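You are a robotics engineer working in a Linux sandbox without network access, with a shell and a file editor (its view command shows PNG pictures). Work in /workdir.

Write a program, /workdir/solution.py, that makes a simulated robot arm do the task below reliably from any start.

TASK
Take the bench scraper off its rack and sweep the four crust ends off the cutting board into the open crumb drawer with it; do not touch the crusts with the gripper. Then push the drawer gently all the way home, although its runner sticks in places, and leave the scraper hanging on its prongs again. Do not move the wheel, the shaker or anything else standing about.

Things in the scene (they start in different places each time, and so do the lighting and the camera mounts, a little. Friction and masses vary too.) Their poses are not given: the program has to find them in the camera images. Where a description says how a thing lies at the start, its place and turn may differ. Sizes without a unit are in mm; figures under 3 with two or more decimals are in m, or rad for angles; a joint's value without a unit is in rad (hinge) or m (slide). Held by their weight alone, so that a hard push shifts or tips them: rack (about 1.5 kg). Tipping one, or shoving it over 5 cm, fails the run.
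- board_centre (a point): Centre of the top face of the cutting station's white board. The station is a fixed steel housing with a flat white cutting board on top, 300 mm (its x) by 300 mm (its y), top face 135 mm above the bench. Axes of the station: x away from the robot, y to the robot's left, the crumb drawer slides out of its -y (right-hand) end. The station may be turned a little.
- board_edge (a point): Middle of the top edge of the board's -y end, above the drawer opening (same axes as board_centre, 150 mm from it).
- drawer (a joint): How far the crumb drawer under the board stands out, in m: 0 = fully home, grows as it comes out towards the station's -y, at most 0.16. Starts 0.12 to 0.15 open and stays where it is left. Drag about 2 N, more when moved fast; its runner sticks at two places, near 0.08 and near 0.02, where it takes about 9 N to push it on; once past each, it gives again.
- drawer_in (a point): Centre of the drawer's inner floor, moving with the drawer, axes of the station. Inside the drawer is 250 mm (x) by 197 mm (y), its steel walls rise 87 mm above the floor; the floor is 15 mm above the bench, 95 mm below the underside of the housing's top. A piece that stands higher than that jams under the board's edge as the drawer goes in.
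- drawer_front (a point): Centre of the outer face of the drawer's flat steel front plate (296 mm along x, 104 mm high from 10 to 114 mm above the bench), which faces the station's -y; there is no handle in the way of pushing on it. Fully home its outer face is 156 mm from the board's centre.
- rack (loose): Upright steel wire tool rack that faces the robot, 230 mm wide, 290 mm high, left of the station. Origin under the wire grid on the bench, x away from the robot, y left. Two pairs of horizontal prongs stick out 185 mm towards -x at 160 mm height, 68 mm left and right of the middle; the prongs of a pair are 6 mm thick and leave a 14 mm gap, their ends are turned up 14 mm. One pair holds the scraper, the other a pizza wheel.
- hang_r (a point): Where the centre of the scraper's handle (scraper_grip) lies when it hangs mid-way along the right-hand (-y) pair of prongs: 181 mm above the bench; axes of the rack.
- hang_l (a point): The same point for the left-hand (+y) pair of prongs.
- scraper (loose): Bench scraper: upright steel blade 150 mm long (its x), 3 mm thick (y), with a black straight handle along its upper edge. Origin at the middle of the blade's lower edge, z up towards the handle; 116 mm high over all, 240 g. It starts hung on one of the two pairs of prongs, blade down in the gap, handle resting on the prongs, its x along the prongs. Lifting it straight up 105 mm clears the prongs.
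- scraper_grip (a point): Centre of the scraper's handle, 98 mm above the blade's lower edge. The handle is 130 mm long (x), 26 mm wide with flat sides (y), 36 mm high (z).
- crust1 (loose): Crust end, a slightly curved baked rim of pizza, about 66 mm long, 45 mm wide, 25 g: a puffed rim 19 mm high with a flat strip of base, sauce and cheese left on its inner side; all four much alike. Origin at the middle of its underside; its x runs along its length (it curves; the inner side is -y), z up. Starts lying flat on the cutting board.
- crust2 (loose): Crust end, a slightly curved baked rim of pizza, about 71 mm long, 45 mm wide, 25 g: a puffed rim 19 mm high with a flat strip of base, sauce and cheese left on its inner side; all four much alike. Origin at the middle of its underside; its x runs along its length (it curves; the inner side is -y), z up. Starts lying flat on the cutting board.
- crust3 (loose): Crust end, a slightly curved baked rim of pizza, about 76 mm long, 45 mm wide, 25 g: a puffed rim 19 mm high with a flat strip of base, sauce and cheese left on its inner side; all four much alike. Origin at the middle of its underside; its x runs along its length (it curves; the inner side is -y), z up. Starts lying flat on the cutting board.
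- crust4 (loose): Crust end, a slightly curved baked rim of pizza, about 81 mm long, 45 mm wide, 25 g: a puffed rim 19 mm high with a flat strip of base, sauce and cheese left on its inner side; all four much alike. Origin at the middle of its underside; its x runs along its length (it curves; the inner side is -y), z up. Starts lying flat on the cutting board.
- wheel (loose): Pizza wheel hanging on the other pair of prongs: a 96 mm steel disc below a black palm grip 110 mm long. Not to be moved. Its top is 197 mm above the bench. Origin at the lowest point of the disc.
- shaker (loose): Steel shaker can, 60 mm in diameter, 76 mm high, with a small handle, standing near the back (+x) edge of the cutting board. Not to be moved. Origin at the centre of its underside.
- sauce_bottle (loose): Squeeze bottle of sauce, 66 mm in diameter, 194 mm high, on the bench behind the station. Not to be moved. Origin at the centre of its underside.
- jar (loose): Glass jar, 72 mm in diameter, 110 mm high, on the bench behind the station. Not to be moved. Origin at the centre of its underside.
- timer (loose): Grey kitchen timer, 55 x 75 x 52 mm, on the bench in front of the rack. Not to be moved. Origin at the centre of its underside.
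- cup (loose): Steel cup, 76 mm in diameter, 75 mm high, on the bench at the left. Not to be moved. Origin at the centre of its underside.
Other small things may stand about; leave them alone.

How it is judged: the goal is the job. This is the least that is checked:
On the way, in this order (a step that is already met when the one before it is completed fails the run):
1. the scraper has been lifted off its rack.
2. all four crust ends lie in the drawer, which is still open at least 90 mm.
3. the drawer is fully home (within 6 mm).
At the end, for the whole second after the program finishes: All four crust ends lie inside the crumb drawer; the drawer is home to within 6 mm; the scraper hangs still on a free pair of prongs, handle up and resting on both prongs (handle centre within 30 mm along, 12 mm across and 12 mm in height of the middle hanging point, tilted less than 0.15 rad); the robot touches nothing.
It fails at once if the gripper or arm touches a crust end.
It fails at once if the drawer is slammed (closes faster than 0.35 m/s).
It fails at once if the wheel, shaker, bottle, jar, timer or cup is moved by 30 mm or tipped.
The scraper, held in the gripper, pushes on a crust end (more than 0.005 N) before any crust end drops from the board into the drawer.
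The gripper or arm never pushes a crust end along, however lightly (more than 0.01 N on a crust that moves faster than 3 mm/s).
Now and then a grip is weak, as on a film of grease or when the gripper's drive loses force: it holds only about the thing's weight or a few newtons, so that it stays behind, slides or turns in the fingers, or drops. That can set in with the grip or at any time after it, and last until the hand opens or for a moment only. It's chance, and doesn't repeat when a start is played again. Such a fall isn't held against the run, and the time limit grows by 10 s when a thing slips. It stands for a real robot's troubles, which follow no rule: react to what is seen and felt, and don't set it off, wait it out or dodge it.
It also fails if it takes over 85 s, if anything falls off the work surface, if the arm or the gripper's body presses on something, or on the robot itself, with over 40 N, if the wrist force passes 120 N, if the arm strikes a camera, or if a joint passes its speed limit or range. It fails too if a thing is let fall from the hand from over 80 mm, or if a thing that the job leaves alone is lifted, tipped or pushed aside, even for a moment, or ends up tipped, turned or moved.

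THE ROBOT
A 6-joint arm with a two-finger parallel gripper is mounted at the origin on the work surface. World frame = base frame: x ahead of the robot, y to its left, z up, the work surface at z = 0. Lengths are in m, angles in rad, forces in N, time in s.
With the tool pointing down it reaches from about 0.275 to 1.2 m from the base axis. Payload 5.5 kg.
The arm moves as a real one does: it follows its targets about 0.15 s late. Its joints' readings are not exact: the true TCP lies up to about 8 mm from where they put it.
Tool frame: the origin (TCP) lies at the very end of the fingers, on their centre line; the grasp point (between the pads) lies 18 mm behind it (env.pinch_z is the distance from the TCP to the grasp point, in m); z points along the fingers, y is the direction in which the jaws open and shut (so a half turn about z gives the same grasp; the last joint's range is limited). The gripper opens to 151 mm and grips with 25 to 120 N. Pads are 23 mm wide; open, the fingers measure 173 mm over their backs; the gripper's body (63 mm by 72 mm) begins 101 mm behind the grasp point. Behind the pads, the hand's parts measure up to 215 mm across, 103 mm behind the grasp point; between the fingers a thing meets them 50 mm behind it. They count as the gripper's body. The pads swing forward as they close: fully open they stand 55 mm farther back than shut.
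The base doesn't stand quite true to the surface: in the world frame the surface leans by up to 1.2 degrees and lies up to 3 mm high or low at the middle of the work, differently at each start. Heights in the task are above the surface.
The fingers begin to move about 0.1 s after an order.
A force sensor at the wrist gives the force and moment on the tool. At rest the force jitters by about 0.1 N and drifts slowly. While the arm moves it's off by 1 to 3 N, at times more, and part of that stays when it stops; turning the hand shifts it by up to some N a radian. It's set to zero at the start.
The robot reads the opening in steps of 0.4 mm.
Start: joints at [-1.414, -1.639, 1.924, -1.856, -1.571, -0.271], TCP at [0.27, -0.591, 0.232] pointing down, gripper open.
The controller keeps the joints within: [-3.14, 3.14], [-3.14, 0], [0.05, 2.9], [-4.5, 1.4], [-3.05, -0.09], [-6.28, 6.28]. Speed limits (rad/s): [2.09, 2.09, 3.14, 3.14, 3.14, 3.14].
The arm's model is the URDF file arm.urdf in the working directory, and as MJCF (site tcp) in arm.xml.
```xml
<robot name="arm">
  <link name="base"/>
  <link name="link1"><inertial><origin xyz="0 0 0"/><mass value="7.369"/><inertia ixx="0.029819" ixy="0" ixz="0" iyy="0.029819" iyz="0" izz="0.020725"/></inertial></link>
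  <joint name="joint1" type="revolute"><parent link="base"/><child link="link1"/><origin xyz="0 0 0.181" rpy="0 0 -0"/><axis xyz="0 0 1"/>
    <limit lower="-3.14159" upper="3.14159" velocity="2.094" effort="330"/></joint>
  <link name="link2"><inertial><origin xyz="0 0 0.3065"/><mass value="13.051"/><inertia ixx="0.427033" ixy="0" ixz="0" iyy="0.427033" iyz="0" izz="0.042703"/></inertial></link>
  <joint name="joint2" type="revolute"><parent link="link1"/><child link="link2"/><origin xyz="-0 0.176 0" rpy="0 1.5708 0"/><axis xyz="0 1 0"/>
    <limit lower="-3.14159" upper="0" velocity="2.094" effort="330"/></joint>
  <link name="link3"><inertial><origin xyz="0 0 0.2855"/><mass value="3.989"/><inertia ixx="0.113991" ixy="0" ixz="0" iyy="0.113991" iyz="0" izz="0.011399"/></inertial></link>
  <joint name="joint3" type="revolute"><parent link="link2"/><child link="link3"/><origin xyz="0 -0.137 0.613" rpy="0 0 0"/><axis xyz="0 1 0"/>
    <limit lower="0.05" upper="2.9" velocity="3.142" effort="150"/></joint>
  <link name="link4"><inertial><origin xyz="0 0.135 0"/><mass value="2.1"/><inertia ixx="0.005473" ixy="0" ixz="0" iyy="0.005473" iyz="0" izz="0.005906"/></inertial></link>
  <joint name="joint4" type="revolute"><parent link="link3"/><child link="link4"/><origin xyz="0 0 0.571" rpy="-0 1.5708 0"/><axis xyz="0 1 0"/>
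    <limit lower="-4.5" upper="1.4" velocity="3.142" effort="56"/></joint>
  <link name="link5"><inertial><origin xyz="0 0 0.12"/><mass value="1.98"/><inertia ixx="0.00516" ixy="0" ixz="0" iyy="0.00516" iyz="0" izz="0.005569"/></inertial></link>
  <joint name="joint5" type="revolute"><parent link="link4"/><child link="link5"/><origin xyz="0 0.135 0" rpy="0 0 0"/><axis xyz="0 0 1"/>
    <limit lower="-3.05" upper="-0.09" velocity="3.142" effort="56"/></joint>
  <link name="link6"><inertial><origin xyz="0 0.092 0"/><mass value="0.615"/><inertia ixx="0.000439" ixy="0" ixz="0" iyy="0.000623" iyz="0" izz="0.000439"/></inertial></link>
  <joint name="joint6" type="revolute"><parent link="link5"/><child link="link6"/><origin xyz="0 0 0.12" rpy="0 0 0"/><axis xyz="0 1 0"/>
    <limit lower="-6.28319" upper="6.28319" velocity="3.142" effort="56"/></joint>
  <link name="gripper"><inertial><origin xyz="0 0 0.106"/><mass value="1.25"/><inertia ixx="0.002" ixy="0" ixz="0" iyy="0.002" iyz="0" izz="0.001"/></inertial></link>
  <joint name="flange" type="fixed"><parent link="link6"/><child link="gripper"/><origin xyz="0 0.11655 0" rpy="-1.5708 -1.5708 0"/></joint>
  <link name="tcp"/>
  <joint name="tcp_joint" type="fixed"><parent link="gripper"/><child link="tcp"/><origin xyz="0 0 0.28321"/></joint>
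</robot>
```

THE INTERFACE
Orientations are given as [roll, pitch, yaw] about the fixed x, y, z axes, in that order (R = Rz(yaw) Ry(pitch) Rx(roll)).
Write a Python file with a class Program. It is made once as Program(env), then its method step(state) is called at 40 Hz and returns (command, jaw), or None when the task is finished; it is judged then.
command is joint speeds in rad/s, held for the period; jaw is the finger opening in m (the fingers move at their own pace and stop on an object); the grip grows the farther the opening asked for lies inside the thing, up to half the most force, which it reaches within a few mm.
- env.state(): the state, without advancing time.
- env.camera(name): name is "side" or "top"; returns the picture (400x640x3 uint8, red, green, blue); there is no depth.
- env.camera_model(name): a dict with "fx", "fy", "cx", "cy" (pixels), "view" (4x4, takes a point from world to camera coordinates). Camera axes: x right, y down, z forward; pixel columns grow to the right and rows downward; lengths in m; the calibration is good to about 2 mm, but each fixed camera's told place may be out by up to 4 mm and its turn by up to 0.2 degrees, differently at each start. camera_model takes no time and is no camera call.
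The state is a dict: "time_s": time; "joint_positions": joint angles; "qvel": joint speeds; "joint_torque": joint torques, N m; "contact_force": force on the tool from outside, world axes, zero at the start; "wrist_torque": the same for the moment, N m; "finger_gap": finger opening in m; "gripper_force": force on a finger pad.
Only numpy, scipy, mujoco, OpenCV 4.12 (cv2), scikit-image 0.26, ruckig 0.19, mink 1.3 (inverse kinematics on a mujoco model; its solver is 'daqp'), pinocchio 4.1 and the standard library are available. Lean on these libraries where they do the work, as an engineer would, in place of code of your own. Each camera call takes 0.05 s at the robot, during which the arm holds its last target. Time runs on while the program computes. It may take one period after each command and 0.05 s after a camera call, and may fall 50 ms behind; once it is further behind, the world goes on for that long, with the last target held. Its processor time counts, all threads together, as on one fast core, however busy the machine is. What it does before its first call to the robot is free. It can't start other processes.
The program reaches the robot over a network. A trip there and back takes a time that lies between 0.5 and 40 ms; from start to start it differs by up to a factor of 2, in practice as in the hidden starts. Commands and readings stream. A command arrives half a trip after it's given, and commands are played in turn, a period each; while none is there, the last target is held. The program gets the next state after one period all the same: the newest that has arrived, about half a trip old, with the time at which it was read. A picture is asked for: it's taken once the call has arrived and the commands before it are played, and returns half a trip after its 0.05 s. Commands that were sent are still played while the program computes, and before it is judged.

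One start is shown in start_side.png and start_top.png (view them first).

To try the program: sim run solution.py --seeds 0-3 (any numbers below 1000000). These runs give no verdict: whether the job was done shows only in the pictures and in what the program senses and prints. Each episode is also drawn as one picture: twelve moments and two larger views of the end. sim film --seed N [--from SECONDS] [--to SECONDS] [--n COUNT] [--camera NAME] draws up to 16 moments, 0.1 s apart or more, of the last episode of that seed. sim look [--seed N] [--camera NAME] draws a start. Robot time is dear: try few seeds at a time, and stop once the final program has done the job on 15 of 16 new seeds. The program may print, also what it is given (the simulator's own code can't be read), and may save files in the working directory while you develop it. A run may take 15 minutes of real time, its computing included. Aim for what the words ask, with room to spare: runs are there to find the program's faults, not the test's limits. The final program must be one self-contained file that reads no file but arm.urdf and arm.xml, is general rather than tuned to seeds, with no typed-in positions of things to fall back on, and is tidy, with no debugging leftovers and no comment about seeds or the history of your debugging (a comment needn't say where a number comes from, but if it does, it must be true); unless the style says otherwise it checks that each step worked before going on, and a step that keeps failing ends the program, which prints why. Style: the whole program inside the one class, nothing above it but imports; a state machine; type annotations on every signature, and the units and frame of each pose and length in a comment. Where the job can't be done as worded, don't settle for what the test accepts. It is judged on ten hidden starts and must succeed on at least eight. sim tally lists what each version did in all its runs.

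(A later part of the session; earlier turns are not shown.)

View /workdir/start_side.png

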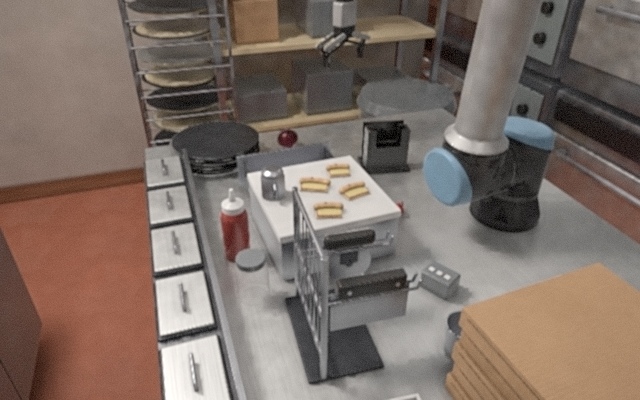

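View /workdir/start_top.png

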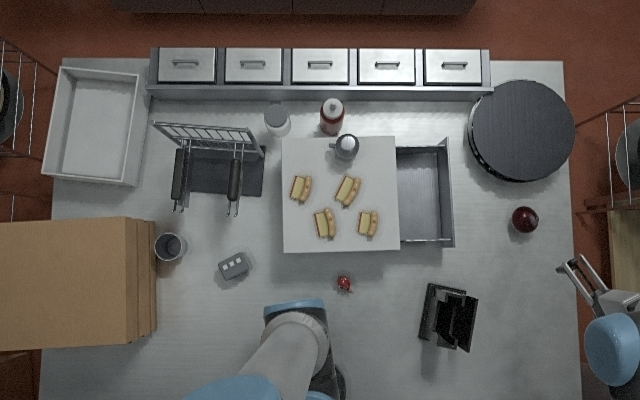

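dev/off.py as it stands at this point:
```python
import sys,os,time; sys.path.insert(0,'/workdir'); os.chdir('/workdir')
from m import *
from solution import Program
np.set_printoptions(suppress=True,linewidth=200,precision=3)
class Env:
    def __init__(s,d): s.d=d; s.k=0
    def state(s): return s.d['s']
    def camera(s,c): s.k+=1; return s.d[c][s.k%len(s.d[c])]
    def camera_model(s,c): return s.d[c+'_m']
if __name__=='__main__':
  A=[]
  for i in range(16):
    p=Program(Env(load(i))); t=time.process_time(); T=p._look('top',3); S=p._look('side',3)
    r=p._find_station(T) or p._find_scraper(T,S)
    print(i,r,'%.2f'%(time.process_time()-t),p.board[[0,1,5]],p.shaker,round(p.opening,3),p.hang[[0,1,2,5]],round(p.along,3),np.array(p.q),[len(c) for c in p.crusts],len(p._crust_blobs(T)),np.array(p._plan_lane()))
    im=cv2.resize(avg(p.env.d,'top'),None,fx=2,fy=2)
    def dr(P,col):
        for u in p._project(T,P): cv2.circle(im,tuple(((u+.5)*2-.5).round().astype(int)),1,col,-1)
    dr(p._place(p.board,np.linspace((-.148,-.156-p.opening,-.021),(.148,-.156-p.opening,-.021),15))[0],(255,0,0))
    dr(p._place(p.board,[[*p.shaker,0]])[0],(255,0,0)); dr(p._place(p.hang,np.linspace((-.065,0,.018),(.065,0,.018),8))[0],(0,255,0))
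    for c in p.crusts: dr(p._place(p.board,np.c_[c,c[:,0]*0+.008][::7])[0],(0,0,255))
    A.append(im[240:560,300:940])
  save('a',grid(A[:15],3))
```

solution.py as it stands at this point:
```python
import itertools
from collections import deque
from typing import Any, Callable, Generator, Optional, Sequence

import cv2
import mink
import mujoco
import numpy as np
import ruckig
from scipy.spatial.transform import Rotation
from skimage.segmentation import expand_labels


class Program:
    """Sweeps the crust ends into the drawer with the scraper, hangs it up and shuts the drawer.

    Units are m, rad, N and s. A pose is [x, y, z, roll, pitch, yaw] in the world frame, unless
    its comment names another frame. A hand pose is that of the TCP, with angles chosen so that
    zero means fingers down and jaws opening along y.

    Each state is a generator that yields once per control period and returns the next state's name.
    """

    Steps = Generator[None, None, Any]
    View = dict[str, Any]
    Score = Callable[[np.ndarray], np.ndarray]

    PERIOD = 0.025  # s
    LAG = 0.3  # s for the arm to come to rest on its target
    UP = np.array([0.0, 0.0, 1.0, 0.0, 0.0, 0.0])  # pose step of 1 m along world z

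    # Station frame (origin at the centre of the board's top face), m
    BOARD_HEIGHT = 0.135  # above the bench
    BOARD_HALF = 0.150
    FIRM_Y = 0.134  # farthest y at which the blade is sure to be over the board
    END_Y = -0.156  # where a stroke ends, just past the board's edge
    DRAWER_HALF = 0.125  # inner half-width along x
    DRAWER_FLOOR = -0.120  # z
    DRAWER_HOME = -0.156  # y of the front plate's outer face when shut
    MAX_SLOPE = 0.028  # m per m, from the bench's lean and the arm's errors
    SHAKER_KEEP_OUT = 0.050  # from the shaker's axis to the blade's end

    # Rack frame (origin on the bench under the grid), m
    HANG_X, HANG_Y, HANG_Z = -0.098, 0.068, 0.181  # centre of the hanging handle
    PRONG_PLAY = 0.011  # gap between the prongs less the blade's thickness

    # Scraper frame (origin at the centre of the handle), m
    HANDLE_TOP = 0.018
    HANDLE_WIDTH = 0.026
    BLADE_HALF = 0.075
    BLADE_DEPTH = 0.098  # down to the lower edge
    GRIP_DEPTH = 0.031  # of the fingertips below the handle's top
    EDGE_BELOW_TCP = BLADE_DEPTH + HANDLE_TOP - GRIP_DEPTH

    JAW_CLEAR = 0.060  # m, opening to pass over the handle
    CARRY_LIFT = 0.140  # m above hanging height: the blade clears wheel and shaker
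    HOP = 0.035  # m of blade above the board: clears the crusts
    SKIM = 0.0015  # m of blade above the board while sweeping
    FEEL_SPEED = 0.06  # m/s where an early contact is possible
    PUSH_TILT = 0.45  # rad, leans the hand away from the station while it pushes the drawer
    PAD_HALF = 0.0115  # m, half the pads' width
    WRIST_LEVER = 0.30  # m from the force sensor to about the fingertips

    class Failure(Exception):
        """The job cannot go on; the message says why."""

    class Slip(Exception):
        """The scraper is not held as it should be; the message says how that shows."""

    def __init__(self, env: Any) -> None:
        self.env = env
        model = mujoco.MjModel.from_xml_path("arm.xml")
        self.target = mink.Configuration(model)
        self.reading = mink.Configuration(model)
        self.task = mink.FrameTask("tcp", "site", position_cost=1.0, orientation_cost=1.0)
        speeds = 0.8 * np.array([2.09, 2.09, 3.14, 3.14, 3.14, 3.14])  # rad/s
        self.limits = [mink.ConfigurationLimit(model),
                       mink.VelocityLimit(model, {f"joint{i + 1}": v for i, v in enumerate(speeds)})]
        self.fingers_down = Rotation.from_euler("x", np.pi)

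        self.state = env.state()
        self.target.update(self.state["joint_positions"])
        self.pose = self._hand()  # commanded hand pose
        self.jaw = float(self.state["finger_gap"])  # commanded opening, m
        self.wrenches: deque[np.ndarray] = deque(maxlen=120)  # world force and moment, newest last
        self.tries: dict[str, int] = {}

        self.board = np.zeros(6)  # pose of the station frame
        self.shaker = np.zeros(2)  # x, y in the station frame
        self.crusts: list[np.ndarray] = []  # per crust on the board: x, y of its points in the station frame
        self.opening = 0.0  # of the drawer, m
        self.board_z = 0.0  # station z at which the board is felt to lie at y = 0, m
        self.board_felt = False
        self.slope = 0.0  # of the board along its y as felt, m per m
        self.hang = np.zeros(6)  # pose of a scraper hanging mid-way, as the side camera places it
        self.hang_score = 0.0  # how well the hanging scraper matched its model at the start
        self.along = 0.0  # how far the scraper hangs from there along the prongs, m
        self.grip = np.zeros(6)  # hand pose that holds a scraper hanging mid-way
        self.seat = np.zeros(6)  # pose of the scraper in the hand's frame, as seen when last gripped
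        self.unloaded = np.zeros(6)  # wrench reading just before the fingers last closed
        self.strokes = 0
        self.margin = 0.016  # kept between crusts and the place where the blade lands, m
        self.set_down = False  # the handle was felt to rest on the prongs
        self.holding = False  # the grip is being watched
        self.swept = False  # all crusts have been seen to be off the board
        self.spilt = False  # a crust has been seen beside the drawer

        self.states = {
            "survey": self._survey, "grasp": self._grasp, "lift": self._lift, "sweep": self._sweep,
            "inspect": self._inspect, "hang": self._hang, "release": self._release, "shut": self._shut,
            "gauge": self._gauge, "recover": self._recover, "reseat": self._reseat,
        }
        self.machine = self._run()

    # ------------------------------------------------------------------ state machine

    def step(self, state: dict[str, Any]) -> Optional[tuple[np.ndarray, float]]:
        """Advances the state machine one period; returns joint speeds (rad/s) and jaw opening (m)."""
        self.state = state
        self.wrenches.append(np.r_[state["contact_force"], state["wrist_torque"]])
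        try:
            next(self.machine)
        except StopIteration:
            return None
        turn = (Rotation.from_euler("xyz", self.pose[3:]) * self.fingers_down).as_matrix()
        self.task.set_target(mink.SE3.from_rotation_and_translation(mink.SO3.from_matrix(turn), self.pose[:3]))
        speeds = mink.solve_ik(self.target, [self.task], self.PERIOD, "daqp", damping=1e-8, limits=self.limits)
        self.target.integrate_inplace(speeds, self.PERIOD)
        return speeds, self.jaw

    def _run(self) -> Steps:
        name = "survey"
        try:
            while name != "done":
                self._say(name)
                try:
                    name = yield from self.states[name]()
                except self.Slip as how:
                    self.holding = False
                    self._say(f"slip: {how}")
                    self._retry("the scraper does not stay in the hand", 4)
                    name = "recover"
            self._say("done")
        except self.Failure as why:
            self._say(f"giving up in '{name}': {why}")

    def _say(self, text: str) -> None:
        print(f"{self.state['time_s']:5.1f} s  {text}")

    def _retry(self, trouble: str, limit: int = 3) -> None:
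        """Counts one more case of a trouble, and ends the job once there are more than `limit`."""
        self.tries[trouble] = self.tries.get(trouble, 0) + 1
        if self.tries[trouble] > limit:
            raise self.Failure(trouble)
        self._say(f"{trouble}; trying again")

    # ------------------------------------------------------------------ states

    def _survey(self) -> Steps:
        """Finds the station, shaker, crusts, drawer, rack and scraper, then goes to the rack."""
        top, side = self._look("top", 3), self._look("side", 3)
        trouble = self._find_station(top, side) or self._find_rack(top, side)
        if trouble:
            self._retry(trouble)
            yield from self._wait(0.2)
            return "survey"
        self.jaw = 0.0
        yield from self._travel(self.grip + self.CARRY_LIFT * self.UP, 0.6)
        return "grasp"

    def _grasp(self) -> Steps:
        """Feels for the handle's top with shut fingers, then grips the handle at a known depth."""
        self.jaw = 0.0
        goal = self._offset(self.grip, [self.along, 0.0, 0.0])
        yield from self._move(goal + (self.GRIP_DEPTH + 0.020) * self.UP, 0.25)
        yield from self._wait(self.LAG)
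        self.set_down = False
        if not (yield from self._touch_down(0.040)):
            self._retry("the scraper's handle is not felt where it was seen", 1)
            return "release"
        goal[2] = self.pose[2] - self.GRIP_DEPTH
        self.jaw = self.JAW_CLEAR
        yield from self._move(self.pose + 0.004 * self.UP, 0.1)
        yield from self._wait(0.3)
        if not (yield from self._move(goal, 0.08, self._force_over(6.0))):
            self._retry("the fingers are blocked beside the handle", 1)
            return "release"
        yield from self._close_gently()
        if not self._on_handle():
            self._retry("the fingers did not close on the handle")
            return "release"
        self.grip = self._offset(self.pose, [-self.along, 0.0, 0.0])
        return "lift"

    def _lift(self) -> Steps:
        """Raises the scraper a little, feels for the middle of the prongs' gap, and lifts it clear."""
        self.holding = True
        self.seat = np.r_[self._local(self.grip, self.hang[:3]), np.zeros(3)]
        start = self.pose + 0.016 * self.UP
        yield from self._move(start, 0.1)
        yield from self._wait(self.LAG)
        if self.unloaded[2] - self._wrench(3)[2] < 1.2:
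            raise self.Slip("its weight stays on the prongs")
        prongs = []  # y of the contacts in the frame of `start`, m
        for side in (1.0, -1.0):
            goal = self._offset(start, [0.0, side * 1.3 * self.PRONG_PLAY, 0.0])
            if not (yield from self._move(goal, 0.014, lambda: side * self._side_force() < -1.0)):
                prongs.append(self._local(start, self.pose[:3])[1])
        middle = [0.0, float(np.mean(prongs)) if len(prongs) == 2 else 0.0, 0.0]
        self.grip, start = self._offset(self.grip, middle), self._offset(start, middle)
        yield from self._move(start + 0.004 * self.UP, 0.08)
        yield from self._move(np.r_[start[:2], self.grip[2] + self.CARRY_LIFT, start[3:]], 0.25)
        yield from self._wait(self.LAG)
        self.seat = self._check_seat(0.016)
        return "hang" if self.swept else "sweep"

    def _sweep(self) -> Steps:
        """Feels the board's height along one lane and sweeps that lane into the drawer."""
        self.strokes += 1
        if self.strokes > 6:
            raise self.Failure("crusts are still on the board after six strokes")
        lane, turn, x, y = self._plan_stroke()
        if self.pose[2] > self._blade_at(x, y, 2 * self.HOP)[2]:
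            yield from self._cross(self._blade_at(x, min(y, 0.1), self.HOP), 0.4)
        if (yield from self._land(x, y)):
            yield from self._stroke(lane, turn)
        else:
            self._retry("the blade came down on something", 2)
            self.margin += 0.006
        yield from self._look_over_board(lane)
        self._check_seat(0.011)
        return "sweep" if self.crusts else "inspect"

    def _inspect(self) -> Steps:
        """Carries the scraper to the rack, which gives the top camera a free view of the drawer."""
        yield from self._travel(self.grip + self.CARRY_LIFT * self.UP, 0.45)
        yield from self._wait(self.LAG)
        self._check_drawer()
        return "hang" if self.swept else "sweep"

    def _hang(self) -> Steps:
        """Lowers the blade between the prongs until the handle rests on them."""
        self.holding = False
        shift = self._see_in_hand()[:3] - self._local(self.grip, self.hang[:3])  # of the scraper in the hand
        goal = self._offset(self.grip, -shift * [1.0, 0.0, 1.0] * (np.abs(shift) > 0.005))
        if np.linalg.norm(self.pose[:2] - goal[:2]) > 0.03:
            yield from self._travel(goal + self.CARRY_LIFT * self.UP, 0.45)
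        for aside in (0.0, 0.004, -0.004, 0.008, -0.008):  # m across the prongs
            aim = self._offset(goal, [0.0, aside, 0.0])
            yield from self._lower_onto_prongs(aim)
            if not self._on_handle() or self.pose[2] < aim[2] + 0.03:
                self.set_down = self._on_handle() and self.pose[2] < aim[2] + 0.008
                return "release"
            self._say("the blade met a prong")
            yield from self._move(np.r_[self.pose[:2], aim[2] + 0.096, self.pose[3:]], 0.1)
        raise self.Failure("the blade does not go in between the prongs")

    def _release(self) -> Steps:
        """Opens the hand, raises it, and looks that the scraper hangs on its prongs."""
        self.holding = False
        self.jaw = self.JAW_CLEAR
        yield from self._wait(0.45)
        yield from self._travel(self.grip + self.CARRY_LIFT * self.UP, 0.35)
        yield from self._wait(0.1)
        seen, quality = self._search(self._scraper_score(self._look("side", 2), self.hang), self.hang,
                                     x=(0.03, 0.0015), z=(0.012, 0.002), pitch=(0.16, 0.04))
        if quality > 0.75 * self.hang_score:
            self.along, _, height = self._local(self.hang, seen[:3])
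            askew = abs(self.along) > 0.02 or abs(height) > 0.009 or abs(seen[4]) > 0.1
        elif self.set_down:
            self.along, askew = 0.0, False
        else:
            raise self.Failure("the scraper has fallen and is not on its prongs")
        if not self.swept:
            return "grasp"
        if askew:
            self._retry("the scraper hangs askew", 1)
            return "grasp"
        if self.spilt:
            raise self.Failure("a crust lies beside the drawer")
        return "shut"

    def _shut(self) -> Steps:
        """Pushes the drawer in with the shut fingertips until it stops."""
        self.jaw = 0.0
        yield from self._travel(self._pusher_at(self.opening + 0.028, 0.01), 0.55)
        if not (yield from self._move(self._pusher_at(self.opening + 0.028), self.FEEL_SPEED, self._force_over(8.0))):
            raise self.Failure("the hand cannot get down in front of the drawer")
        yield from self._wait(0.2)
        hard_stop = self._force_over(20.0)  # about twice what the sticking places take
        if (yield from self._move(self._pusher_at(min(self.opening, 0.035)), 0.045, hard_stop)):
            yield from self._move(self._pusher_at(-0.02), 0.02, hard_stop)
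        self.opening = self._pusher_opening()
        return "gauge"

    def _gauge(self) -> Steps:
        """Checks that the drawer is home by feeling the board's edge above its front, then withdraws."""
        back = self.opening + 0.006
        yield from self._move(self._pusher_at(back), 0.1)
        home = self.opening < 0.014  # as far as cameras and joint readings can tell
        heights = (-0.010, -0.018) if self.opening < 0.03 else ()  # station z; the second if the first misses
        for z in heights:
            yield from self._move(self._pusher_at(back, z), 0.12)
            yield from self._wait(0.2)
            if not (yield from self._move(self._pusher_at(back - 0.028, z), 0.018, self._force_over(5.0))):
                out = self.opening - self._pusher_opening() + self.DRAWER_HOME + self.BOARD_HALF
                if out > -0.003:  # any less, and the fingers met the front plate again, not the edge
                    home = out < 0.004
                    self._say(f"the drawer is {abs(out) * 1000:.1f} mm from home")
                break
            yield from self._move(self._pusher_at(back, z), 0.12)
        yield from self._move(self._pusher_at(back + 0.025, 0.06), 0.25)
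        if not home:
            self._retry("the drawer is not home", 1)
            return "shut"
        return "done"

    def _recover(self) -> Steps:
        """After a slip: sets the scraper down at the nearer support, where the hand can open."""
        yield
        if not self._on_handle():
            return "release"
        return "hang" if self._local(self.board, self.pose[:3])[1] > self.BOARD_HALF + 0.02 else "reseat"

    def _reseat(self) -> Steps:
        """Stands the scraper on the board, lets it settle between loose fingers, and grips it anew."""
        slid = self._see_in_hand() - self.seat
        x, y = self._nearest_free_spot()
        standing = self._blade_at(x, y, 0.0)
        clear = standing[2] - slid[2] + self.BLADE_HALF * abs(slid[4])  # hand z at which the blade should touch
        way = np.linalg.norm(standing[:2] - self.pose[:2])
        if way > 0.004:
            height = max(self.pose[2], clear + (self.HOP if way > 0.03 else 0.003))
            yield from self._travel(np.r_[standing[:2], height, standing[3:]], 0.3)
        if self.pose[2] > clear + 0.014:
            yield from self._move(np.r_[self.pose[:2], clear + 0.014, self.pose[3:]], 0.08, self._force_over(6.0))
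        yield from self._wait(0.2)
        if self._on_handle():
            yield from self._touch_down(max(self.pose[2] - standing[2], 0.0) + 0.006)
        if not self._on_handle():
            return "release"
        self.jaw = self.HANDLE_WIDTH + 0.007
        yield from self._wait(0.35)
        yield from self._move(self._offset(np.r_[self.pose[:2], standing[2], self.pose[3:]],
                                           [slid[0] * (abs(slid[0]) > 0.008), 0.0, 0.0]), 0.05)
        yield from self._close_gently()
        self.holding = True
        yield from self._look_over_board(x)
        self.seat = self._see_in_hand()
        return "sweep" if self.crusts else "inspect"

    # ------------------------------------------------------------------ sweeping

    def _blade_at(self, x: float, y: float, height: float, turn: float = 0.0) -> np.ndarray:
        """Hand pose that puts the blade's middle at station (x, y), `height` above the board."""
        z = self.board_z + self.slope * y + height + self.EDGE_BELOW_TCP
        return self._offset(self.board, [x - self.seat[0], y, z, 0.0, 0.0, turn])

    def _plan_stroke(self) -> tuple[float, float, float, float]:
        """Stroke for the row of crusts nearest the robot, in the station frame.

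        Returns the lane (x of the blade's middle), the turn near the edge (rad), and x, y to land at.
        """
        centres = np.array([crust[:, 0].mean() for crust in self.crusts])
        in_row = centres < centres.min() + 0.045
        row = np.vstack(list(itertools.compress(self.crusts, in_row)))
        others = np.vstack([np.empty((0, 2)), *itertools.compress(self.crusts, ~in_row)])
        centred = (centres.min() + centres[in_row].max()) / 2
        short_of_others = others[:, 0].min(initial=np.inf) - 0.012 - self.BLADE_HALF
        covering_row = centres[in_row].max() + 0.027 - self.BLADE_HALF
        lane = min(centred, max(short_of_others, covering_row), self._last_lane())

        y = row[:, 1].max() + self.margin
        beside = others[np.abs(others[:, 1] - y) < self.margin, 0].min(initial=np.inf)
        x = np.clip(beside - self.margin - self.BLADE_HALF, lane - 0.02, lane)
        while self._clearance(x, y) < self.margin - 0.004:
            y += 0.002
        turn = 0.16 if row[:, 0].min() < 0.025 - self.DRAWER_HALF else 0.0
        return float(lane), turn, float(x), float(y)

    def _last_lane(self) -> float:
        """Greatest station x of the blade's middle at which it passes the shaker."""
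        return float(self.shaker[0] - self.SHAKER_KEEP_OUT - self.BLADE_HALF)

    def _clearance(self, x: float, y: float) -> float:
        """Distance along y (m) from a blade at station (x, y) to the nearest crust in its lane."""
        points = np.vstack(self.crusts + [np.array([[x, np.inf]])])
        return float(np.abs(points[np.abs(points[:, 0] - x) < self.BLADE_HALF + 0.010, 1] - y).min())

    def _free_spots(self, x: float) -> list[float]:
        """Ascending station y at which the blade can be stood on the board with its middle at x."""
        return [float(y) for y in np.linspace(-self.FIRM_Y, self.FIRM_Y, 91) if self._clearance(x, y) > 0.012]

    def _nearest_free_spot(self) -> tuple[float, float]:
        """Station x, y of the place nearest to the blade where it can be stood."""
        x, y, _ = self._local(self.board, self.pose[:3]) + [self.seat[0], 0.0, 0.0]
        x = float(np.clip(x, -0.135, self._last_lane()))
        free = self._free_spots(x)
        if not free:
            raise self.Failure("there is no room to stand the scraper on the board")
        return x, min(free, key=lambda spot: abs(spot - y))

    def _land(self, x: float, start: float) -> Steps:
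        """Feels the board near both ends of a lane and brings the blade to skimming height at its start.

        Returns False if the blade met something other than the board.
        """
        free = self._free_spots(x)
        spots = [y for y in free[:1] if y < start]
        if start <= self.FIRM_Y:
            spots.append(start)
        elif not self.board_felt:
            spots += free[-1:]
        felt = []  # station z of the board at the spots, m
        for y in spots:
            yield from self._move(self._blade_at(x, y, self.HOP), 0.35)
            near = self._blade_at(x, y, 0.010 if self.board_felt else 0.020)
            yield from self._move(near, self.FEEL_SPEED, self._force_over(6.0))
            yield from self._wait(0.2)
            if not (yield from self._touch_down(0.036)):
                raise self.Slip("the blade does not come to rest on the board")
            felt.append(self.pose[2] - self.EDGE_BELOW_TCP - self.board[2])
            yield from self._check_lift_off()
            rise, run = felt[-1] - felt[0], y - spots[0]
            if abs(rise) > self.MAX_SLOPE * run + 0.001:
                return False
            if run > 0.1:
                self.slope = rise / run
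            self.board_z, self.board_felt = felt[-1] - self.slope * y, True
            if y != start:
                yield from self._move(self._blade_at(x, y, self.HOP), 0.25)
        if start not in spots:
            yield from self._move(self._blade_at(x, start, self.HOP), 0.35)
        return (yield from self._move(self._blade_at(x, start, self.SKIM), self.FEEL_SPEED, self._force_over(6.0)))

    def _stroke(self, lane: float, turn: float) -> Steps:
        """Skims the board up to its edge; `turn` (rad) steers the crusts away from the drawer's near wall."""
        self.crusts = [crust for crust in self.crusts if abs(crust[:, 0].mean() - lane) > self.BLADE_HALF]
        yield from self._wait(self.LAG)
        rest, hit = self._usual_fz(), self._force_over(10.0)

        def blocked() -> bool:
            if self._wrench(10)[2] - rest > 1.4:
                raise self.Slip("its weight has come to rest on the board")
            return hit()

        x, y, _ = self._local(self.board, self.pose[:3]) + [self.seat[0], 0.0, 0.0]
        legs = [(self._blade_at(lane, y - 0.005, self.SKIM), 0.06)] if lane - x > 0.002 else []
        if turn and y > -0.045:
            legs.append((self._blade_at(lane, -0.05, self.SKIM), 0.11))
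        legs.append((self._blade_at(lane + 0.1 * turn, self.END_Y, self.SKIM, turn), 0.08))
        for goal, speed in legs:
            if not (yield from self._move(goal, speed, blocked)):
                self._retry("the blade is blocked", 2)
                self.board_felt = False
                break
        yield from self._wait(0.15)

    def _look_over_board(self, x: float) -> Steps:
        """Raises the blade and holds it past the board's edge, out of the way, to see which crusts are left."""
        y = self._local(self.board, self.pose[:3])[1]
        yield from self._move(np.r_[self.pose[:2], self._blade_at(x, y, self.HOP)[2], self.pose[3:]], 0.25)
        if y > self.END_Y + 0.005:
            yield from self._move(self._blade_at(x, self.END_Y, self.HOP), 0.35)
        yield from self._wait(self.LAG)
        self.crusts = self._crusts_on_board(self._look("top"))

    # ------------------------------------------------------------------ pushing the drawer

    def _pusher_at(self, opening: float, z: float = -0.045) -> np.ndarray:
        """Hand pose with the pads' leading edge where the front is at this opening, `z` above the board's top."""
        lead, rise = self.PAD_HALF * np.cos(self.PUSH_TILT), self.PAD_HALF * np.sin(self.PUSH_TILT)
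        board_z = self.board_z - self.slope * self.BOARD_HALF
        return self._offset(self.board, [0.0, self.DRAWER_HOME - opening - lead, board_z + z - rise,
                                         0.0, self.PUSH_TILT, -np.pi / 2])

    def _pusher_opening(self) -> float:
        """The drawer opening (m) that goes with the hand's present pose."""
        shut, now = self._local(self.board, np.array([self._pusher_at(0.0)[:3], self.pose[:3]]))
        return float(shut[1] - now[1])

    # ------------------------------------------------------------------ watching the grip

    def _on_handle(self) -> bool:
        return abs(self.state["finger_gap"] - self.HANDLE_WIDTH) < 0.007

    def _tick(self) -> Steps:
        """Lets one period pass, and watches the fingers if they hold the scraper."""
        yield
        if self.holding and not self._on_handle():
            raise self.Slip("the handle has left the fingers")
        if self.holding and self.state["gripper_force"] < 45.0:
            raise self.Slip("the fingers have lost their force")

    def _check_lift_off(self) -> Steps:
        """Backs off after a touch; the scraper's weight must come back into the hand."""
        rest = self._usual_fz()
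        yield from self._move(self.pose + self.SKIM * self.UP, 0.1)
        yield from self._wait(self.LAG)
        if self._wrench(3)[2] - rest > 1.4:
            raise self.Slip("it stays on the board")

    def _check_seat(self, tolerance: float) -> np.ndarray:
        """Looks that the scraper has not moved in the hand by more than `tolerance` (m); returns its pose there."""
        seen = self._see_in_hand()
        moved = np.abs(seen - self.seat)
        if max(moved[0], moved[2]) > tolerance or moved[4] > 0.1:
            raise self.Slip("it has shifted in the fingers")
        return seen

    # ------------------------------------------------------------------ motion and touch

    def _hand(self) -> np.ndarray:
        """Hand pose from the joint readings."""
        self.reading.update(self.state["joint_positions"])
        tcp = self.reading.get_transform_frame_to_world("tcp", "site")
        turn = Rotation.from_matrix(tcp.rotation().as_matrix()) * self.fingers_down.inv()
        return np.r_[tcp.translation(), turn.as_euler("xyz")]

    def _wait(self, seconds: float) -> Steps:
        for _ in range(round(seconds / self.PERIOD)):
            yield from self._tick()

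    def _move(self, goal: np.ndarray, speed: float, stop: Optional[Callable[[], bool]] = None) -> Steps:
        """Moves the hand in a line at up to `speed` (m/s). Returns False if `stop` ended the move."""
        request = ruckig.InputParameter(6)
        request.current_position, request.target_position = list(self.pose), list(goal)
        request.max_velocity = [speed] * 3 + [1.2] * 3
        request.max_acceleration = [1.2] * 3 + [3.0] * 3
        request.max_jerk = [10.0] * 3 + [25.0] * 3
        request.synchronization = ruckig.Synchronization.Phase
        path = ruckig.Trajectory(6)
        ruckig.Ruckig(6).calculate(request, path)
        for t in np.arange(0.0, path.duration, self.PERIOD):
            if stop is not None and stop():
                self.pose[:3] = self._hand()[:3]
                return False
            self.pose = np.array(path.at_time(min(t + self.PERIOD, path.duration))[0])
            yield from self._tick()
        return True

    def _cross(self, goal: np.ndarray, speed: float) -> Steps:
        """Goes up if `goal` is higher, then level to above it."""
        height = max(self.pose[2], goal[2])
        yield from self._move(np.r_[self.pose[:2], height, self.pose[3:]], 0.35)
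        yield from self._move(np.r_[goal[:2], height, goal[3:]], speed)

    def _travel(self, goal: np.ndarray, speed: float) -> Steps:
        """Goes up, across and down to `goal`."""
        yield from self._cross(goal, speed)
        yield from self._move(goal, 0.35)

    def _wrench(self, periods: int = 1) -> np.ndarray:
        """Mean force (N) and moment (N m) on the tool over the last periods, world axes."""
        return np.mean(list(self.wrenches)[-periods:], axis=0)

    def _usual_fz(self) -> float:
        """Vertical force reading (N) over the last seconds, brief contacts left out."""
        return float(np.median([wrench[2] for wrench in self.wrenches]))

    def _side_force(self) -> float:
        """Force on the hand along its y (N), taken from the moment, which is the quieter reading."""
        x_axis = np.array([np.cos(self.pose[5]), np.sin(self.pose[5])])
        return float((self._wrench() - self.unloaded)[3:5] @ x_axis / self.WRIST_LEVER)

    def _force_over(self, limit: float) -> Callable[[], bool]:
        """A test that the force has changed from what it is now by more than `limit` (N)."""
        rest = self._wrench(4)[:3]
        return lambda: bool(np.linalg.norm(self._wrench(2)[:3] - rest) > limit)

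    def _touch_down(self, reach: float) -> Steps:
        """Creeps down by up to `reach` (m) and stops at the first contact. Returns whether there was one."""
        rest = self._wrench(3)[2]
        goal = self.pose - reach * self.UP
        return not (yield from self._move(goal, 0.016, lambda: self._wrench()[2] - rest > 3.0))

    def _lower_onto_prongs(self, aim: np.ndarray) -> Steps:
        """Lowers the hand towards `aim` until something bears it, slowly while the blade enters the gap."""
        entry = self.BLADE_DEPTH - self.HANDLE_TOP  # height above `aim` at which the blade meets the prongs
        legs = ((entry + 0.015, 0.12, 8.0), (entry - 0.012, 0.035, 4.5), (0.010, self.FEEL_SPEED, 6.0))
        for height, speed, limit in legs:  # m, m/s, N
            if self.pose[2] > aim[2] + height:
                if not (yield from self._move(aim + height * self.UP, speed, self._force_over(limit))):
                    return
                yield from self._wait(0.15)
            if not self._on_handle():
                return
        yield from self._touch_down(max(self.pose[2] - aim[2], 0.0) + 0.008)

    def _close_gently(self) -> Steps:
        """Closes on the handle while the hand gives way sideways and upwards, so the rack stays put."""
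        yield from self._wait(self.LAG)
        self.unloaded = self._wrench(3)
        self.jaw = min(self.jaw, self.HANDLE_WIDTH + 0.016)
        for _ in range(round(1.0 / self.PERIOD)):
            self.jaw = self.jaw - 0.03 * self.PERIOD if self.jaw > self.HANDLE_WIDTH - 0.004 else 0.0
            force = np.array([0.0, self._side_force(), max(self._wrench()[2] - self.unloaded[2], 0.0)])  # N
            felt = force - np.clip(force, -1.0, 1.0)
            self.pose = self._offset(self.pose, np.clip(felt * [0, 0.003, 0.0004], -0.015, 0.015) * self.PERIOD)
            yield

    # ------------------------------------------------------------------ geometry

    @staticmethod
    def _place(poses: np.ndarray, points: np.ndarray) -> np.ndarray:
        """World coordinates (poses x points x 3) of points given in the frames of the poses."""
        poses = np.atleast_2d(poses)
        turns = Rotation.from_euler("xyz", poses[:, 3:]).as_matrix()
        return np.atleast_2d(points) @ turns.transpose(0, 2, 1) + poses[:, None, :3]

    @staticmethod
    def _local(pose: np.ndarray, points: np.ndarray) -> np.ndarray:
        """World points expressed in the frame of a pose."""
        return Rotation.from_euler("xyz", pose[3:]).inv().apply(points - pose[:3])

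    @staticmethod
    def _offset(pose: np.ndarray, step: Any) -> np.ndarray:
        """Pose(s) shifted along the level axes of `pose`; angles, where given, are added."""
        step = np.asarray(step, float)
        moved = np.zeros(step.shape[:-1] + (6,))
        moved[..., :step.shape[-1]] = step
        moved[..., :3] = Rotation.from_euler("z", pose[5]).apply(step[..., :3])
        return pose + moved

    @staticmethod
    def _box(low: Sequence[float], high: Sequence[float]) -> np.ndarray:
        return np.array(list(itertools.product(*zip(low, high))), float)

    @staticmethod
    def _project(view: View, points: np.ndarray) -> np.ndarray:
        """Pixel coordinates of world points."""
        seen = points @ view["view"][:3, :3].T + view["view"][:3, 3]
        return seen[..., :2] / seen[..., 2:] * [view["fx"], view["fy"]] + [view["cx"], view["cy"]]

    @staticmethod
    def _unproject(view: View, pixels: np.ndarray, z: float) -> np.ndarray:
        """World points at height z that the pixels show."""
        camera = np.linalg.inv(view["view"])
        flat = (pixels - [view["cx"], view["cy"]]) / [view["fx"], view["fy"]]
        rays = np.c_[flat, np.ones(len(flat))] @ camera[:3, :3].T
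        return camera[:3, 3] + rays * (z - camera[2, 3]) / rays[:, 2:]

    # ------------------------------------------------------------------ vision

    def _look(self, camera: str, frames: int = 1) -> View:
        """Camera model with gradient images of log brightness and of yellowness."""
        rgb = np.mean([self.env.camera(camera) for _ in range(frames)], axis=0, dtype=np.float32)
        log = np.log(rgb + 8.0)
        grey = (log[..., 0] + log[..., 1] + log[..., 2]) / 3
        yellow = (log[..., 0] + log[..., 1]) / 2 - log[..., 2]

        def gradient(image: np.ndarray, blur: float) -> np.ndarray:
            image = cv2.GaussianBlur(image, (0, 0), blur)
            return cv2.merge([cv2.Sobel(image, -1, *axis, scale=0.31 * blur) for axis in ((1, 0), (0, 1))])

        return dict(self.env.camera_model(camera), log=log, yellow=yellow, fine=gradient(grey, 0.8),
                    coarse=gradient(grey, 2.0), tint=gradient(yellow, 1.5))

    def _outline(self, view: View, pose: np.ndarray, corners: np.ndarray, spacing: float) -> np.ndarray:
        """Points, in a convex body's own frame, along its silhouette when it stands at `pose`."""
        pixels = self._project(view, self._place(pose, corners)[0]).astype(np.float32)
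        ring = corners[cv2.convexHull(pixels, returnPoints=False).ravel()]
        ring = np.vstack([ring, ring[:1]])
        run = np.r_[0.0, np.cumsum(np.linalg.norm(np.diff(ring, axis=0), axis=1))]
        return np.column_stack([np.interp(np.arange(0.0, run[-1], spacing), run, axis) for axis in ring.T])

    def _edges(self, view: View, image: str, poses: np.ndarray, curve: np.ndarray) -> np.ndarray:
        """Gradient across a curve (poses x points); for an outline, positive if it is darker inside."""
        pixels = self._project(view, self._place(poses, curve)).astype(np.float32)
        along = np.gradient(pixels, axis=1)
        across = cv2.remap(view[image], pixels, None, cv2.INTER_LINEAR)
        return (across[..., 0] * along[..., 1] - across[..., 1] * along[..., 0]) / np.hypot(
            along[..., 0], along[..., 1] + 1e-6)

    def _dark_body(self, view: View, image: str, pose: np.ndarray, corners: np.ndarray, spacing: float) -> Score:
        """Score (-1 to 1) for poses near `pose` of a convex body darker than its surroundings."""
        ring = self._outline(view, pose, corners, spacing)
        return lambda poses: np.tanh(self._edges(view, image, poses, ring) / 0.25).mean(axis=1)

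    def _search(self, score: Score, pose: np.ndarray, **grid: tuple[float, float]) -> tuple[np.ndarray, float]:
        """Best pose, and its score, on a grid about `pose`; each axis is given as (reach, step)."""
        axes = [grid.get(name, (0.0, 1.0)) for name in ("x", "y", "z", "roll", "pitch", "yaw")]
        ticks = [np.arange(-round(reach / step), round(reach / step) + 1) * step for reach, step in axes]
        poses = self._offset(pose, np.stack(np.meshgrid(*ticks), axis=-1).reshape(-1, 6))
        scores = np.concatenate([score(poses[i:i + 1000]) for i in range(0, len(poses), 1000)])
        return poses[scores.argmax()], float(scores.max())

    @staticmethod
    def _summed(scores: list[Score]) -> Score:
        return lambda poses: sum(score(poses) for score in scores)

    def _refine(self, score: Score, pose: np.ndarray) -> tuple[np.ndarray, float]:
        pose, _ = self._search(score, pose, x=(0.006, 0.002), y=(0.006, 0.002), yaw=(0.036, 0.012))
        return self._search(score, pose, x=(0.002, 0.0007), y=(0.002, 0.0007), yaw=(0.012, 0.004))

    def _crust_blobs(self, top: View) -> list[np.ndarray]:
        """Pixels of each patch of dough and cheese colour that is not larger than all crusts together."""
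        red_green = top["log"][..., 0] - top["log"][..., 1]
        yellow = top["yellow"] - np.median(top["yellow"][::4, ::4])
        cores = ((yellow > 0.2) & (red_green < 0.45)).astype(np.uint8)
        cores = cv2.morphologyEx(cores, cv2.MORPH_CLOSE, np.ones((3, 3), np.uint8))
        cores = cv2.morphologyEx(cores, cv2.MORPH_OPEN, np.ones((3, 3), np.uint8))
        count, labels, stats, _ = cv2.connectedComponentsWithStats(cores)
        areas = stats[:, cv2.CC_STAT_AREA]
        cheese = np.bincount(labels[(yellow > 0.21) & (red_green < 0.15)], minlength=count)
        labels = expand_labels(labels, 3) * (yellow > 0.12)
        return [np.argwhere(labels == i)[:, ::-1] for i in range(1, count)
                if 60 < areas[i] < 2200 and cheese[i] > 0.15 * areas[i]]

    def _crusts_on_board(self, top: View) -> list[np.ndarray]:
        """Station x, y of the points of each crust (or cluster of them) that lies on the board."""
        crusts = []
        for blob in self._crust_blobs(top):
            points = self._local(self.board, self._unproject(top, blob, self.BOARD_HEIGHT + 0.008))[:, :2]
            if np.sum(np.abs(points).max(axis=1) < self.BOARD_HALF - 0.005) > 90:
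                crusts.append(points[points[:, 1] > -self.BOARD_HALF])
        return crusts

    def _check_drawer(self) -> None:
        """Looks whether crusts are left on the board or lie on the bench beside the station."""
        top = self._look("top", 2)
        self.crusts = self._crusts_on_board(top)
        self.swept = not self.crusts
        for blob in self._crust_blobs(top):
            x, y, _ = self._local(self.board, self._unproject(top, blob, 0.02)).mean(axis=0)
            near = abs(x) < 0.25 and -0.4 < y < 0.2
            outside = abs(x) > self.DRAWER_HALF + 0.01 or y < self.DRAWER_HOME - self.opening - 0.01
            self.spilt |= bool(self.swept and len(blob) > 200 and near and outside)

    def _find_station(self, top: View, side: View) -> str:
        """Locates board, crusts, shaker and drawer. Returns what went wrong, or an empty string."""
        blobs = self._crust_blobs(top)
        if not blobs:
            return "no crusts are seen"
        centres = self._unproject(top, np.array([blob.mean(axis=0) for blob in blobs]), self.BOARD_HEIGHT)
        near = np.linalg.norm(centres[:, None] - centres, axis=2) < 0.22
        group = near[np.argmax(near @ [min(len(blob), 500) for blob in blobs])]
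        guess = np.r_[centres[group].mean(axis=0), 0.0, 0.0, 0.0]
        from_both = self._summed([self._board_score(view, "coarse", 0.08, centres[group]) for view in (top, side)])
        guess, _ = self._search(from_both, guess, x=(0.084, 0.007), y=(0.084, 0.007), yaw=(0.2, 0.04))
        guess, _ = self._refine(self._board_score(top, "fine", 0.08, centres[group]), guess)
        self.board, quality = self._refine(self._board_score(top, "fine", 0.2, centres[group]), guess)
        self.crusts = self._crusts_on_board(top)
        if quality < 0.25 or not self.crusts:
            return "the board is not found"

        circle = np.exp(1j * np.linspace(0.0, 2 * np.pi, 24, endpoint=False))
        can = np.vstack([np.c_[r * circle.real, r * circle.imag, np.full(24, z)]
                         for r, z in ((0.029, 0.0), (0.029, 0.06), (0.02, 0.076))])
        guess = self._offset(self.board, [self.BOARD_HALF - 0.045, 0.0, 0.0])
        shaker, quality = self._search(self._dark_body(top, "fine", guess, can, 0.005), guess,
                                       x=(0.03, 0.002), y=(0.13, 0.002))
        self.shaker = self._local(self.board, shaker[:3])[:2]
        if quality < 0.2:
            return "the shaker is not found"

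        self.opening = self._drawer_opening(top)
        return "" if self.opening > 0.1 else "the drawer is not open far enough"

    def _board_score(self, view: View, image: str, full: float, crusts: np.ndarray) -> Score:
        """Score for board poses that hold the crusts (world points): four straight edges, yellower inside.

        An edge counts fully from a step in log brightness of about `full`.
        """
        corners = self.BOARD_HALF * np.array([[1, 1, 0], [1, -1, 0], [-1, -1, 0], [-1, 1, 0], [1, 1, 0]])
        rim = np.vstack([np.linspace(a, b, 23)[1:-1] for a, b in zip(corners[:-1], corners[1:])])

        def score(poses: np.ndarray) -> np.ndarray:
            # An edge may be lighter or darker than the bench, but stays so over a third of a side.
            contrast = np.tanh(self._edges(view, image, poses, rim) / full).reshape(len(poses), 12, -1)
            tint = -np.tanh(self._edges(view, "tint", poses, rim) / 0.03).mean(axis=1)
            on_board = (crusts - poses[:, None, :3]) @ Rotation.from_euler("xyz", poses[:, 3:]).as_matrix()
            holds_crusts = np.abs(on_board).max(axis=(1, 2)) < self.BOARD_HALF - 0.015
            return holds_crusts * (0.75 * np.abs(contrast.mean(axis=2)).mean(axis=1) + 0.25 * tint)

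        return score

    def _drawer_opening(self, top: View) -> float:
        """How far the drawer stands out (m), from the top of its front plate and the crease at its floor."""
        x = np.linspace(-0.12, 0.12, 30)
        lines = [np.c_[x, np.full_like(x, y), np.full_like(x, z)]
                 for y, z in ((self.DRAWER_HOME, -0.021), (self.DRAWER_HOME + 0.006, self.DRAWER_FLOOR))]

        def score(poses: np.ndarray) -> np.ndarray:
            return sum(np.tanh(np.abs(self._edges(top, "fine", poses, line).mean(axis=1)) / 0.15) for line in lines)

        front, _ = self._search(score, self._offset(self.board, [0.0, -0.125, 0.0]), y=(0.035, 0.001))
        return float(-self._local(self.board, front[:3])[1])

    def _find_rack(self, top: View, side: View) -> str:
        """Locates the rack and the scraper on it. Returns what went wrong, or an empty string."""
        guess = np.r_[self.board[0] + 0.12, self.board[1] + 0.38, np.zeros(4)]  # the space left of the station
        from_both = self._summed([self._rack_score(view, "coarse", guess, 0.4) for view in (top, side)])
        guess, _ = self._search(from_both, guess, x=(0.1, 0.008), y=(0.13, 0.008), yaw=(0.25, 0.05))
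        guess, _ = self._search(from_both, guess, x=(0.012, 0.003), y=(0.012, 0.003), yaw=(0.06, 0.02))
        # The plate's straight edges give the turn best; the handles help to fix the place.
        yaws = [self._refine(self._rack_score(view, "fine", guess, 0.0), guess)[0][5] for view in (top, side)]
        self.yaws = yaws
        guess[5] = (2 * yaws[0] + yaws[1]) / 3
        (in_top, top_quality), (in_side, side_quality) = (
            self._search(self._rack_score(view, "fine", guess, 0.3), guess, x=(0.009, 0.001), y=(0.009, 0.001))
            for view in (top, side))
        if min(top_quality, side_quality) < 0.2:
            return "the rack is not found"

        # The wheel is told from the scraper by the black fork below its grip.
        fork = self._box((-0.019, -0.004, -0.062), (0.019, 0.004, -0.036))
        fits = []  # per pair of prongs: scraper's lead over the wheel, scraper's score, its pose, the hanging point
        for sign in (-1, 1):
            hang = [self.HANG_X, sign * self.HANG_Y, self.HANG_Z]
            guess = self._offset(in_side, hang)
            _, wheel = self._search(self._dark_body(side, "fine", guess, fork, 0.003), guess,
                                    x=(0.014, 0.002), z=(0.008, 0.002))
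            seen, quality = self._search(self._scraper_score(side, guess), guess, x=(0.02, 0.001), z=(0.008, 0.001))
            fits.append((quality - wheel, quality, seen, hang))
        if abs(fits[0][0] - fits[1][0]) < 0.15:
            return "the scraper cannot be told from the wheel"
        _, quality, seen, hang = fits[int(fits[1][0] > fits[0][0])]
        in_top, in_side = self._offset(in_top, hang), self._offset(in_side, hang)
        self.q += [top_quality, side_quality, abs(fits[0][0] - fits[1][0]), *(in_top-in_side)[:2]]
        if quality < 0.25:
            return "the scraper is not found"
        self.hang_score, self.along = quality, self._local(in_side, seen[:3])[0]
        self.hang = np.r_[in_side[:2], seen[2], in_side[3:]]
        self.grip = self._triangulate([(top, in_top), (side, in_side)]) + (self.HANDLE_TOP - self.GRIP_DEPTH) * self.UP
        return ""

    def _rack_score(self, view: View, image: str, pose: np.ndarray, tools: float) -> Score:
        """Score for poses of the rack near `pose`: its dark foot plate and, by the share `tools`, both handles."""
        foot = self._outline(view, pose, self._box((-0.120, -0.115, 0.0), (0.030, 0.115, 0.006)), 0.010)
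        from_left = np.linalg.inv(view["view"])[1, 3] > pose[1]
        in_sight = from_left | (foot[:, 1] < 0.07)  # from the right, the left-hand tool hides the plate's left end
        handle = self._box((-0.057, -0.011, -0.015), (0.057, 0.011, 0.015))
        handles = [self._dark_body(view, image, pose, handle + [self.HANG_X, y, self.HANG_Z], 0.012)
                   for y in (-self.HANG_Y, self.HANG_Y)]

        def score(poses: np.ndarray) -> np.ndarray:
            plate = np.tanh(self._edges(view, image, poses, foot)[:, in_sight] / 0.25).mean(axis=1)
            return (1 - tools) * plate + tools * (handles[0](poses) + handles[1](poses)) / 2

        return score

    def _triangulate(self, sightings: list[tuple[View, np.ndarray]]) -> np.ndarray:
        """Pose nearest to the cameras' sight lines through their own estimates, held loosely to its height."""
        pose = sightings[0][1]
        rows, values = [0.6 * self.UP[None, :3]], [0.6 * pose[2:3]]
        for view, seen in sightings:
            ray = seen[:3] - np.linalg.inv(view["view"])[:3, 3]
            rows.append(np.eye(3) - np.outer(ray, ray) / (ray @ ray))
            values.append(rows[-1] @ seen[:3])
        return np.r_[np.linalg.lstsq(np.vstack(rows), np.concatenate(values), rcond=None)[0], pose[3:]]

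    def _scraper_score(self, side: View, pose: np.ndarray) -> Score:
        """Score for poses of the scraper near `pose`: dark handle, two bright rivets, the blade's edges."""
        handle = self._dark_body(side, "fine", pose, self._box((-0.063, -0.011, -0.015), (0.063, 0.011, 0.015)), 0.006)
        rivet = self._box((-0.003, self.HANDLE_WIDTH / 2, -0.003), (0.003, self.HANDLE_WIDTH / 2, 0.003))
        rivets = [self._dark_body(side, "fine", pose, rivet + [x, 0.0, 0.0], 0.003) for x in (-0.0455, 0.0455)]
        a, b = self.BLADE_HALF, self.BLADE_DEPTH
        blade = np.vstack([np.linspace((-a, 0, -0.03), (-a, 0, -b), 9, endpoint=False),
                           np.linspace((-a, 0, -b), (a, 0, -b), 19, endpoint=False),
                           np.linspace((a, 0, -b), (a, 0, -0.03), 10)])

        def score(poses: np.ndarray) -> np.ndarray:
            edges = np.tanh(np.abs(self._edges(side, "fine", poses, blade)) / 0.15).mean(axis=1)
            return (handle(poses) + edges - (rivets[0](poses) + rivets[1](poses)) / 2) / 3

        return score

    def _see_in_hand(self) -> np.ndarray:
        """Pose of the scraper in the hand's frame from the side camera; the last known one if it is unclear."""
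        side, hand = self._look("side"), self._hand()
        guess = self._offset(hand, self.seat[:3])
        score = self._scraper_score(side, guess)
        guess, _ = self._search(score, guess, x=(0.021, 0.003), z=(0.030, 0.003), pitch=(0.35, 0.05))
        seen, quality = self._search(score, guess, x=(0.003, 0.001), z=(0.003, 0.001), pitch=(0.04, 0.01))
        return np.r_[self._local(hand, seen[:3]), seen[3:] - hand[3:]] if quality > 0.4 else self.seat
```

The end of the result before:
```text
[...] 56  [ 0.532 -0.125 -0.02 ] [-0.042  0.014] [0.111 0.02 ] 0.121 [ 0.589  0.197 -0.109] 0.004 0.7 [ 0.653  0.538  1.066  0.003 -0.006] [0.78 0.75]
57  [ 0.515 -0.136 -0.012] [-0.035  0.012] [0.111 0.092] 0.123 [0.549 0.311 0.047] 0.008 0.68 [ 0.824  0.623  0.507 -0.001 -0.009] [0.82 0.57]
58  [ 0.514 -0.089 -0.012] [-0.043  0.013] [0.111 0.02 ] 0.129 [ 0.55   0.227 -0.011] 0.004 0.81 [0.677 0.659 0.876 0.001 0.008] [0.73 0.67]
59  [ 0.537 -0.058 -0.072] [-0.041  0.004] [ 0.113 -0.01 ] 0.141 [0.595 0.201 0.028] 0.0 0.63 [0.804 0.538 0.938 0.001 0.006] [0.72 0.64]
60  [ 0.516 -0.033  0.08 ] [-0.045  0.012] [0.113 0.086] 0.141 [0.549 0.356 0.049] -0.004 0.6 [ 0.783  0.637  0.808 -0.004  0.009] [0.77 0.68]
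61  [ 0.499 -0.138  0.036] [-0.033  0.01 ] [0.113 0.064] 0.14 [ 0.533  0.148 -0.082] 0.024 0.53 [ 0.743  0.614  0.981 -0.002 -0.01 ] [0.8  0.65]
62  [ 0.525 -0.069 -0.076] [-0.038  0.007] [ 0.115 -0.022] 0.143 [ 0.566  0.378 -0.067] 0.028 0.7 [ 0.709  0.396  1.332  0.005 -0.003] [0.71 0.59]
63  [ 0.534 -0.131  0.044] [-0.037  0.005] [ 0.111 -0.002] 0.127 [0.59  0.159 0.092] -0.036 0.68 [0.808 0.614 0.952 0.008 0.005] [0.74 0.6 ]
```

```bash
cd /workdir; python - <<'E'
s=open('solution.py').read()
def between(a,b,new):
    global s
    i=s.index(a); j=s.index(b,i) if b else len(s); s=s[:i]+new+s[j:]
def rep(a,b,n=1):
    global s
    assert s.count(a)==n,(a,s.count(a)); s=s.replace(a,b)
between("        guess, _ = self._search(from_both, guess, x=(0.084","        self.board, quality",'''        sharp = self._board_score(top, "fine", 0.1, centres[group])
        fits = []  # the best of each of nine patches; shadows mislead the coarse score, but not the sharp one
        for patch in itertools.product((-0.056, 0.0, 0.056), (-0.056, 0.0, 0.056), (0.0,)):
            rough, _ = self._search(from_both, self._offset(guess, patch),
                                    x=(0.028, 0.007), y=(0.028, 0.007), yaw=(0.2, 0.04))
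            fits.append(self._refine(sharp, rough))
        self.fits = fits
        guess, _ = max(fits, key=lambda fit: fit[1])
''')
between("    def _drawer_opening","    def _find_rack","")
between('''        if quality < 0.2:
            return "the shaker is not found"''',"    def _board_score",'''        return "" if quality > 0.15 else "the shaker is not found"

''')
rep("Locates board, crusts, shaker and drawer.","Locates board, crusts and shaker.")
rep("Finds the station, shaker, crusts, drawer, rack and scraper,","Finds the station, shaker, crusts, rack and scraper,")
rep("    DRAWER_FLOOR = -0.120  # z\n","    DRAWER_WIDEST = 0.150  # opening at the start, at most\n")
rep("        self.opening = 0.0  # of the drawer, m\n","        self.opening = self.DRAWER_WIDEST  # of the drawer, m; an upper bound until it has been felt\n")
rep("self.opening + 0.028","self.opening + 0.025",2)
rep("z: float = -0.045","z: float = -0.042")
rep("- self.opening - 0.01\n","- self.DRAWER_WIDEST - 0.01\n")
rep('"""Pushes the drawer in with the shut fingertips until it stops."""','"""Comes down beyond the drawer and pushes it in with the shut fingertips until it stops."""')
rep("if quality < 0.25 or not self.crusts","if quality < 0.2 or not self.crusts")
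open('solution.py','w').write(s)
E
cd dev; cat > all3.py <<'E'
from off import *
rng=np.random.default_rng(0); W=[]
def go(d,n=3):
    p=Program(Env(d)); p.q=[]; T=p._look('top',n); S=p._look('side',n); return p,p._find_station(T,S) or p._find_rack(T,S)
for i in range(64):
    d=load(i); t=time.process_time(); p,e=go(d); t=time.process_time()-t
    best=max(f[1] for f in p.fits); m=max(f[1] for f in p.fits if np.linalg.norm(f[0][:2]-p.board[:2])>.012)/best
    for c in('top','side'): d[c]=[np.clip(d[c][0]*.65+rng.normal(0,3,d[c][0].shape),0,255).astype(np.uint8)]
    q,e2=go(d,3)
    W.append([t,m,np.abs(q.board-p.board)[:2].max(),abs(q.board-p.board)[5],np.abs(q.grip-p.grip)[:3].max(),abs(q.grip-p.grip)[5],abs(q.shaker-p.shaker)[0],abs(np.vstack(p.crusts).mean(0)-[-.038,.01]).max()])
    if e or e2 or len(p.crusts)!=4 or len(q.crusts)!=4 or W[-1][4]>.005 or W[-1][2]>.004: print(i,e,e2,len(p.crusts),len(q.crusts),np.array(W[-1]))
print(np.max(W,0),np.argmax(W,0),np.median(W,0))
E
python all3.py
```

```text
[1.278 0.881 0.001 0.004 0.001 0.005 0.012 0.011] [48 12 50  2 27 30 18 10] [0.969 0.585 0.    0.    0.    0.001 0.    0.005]
```

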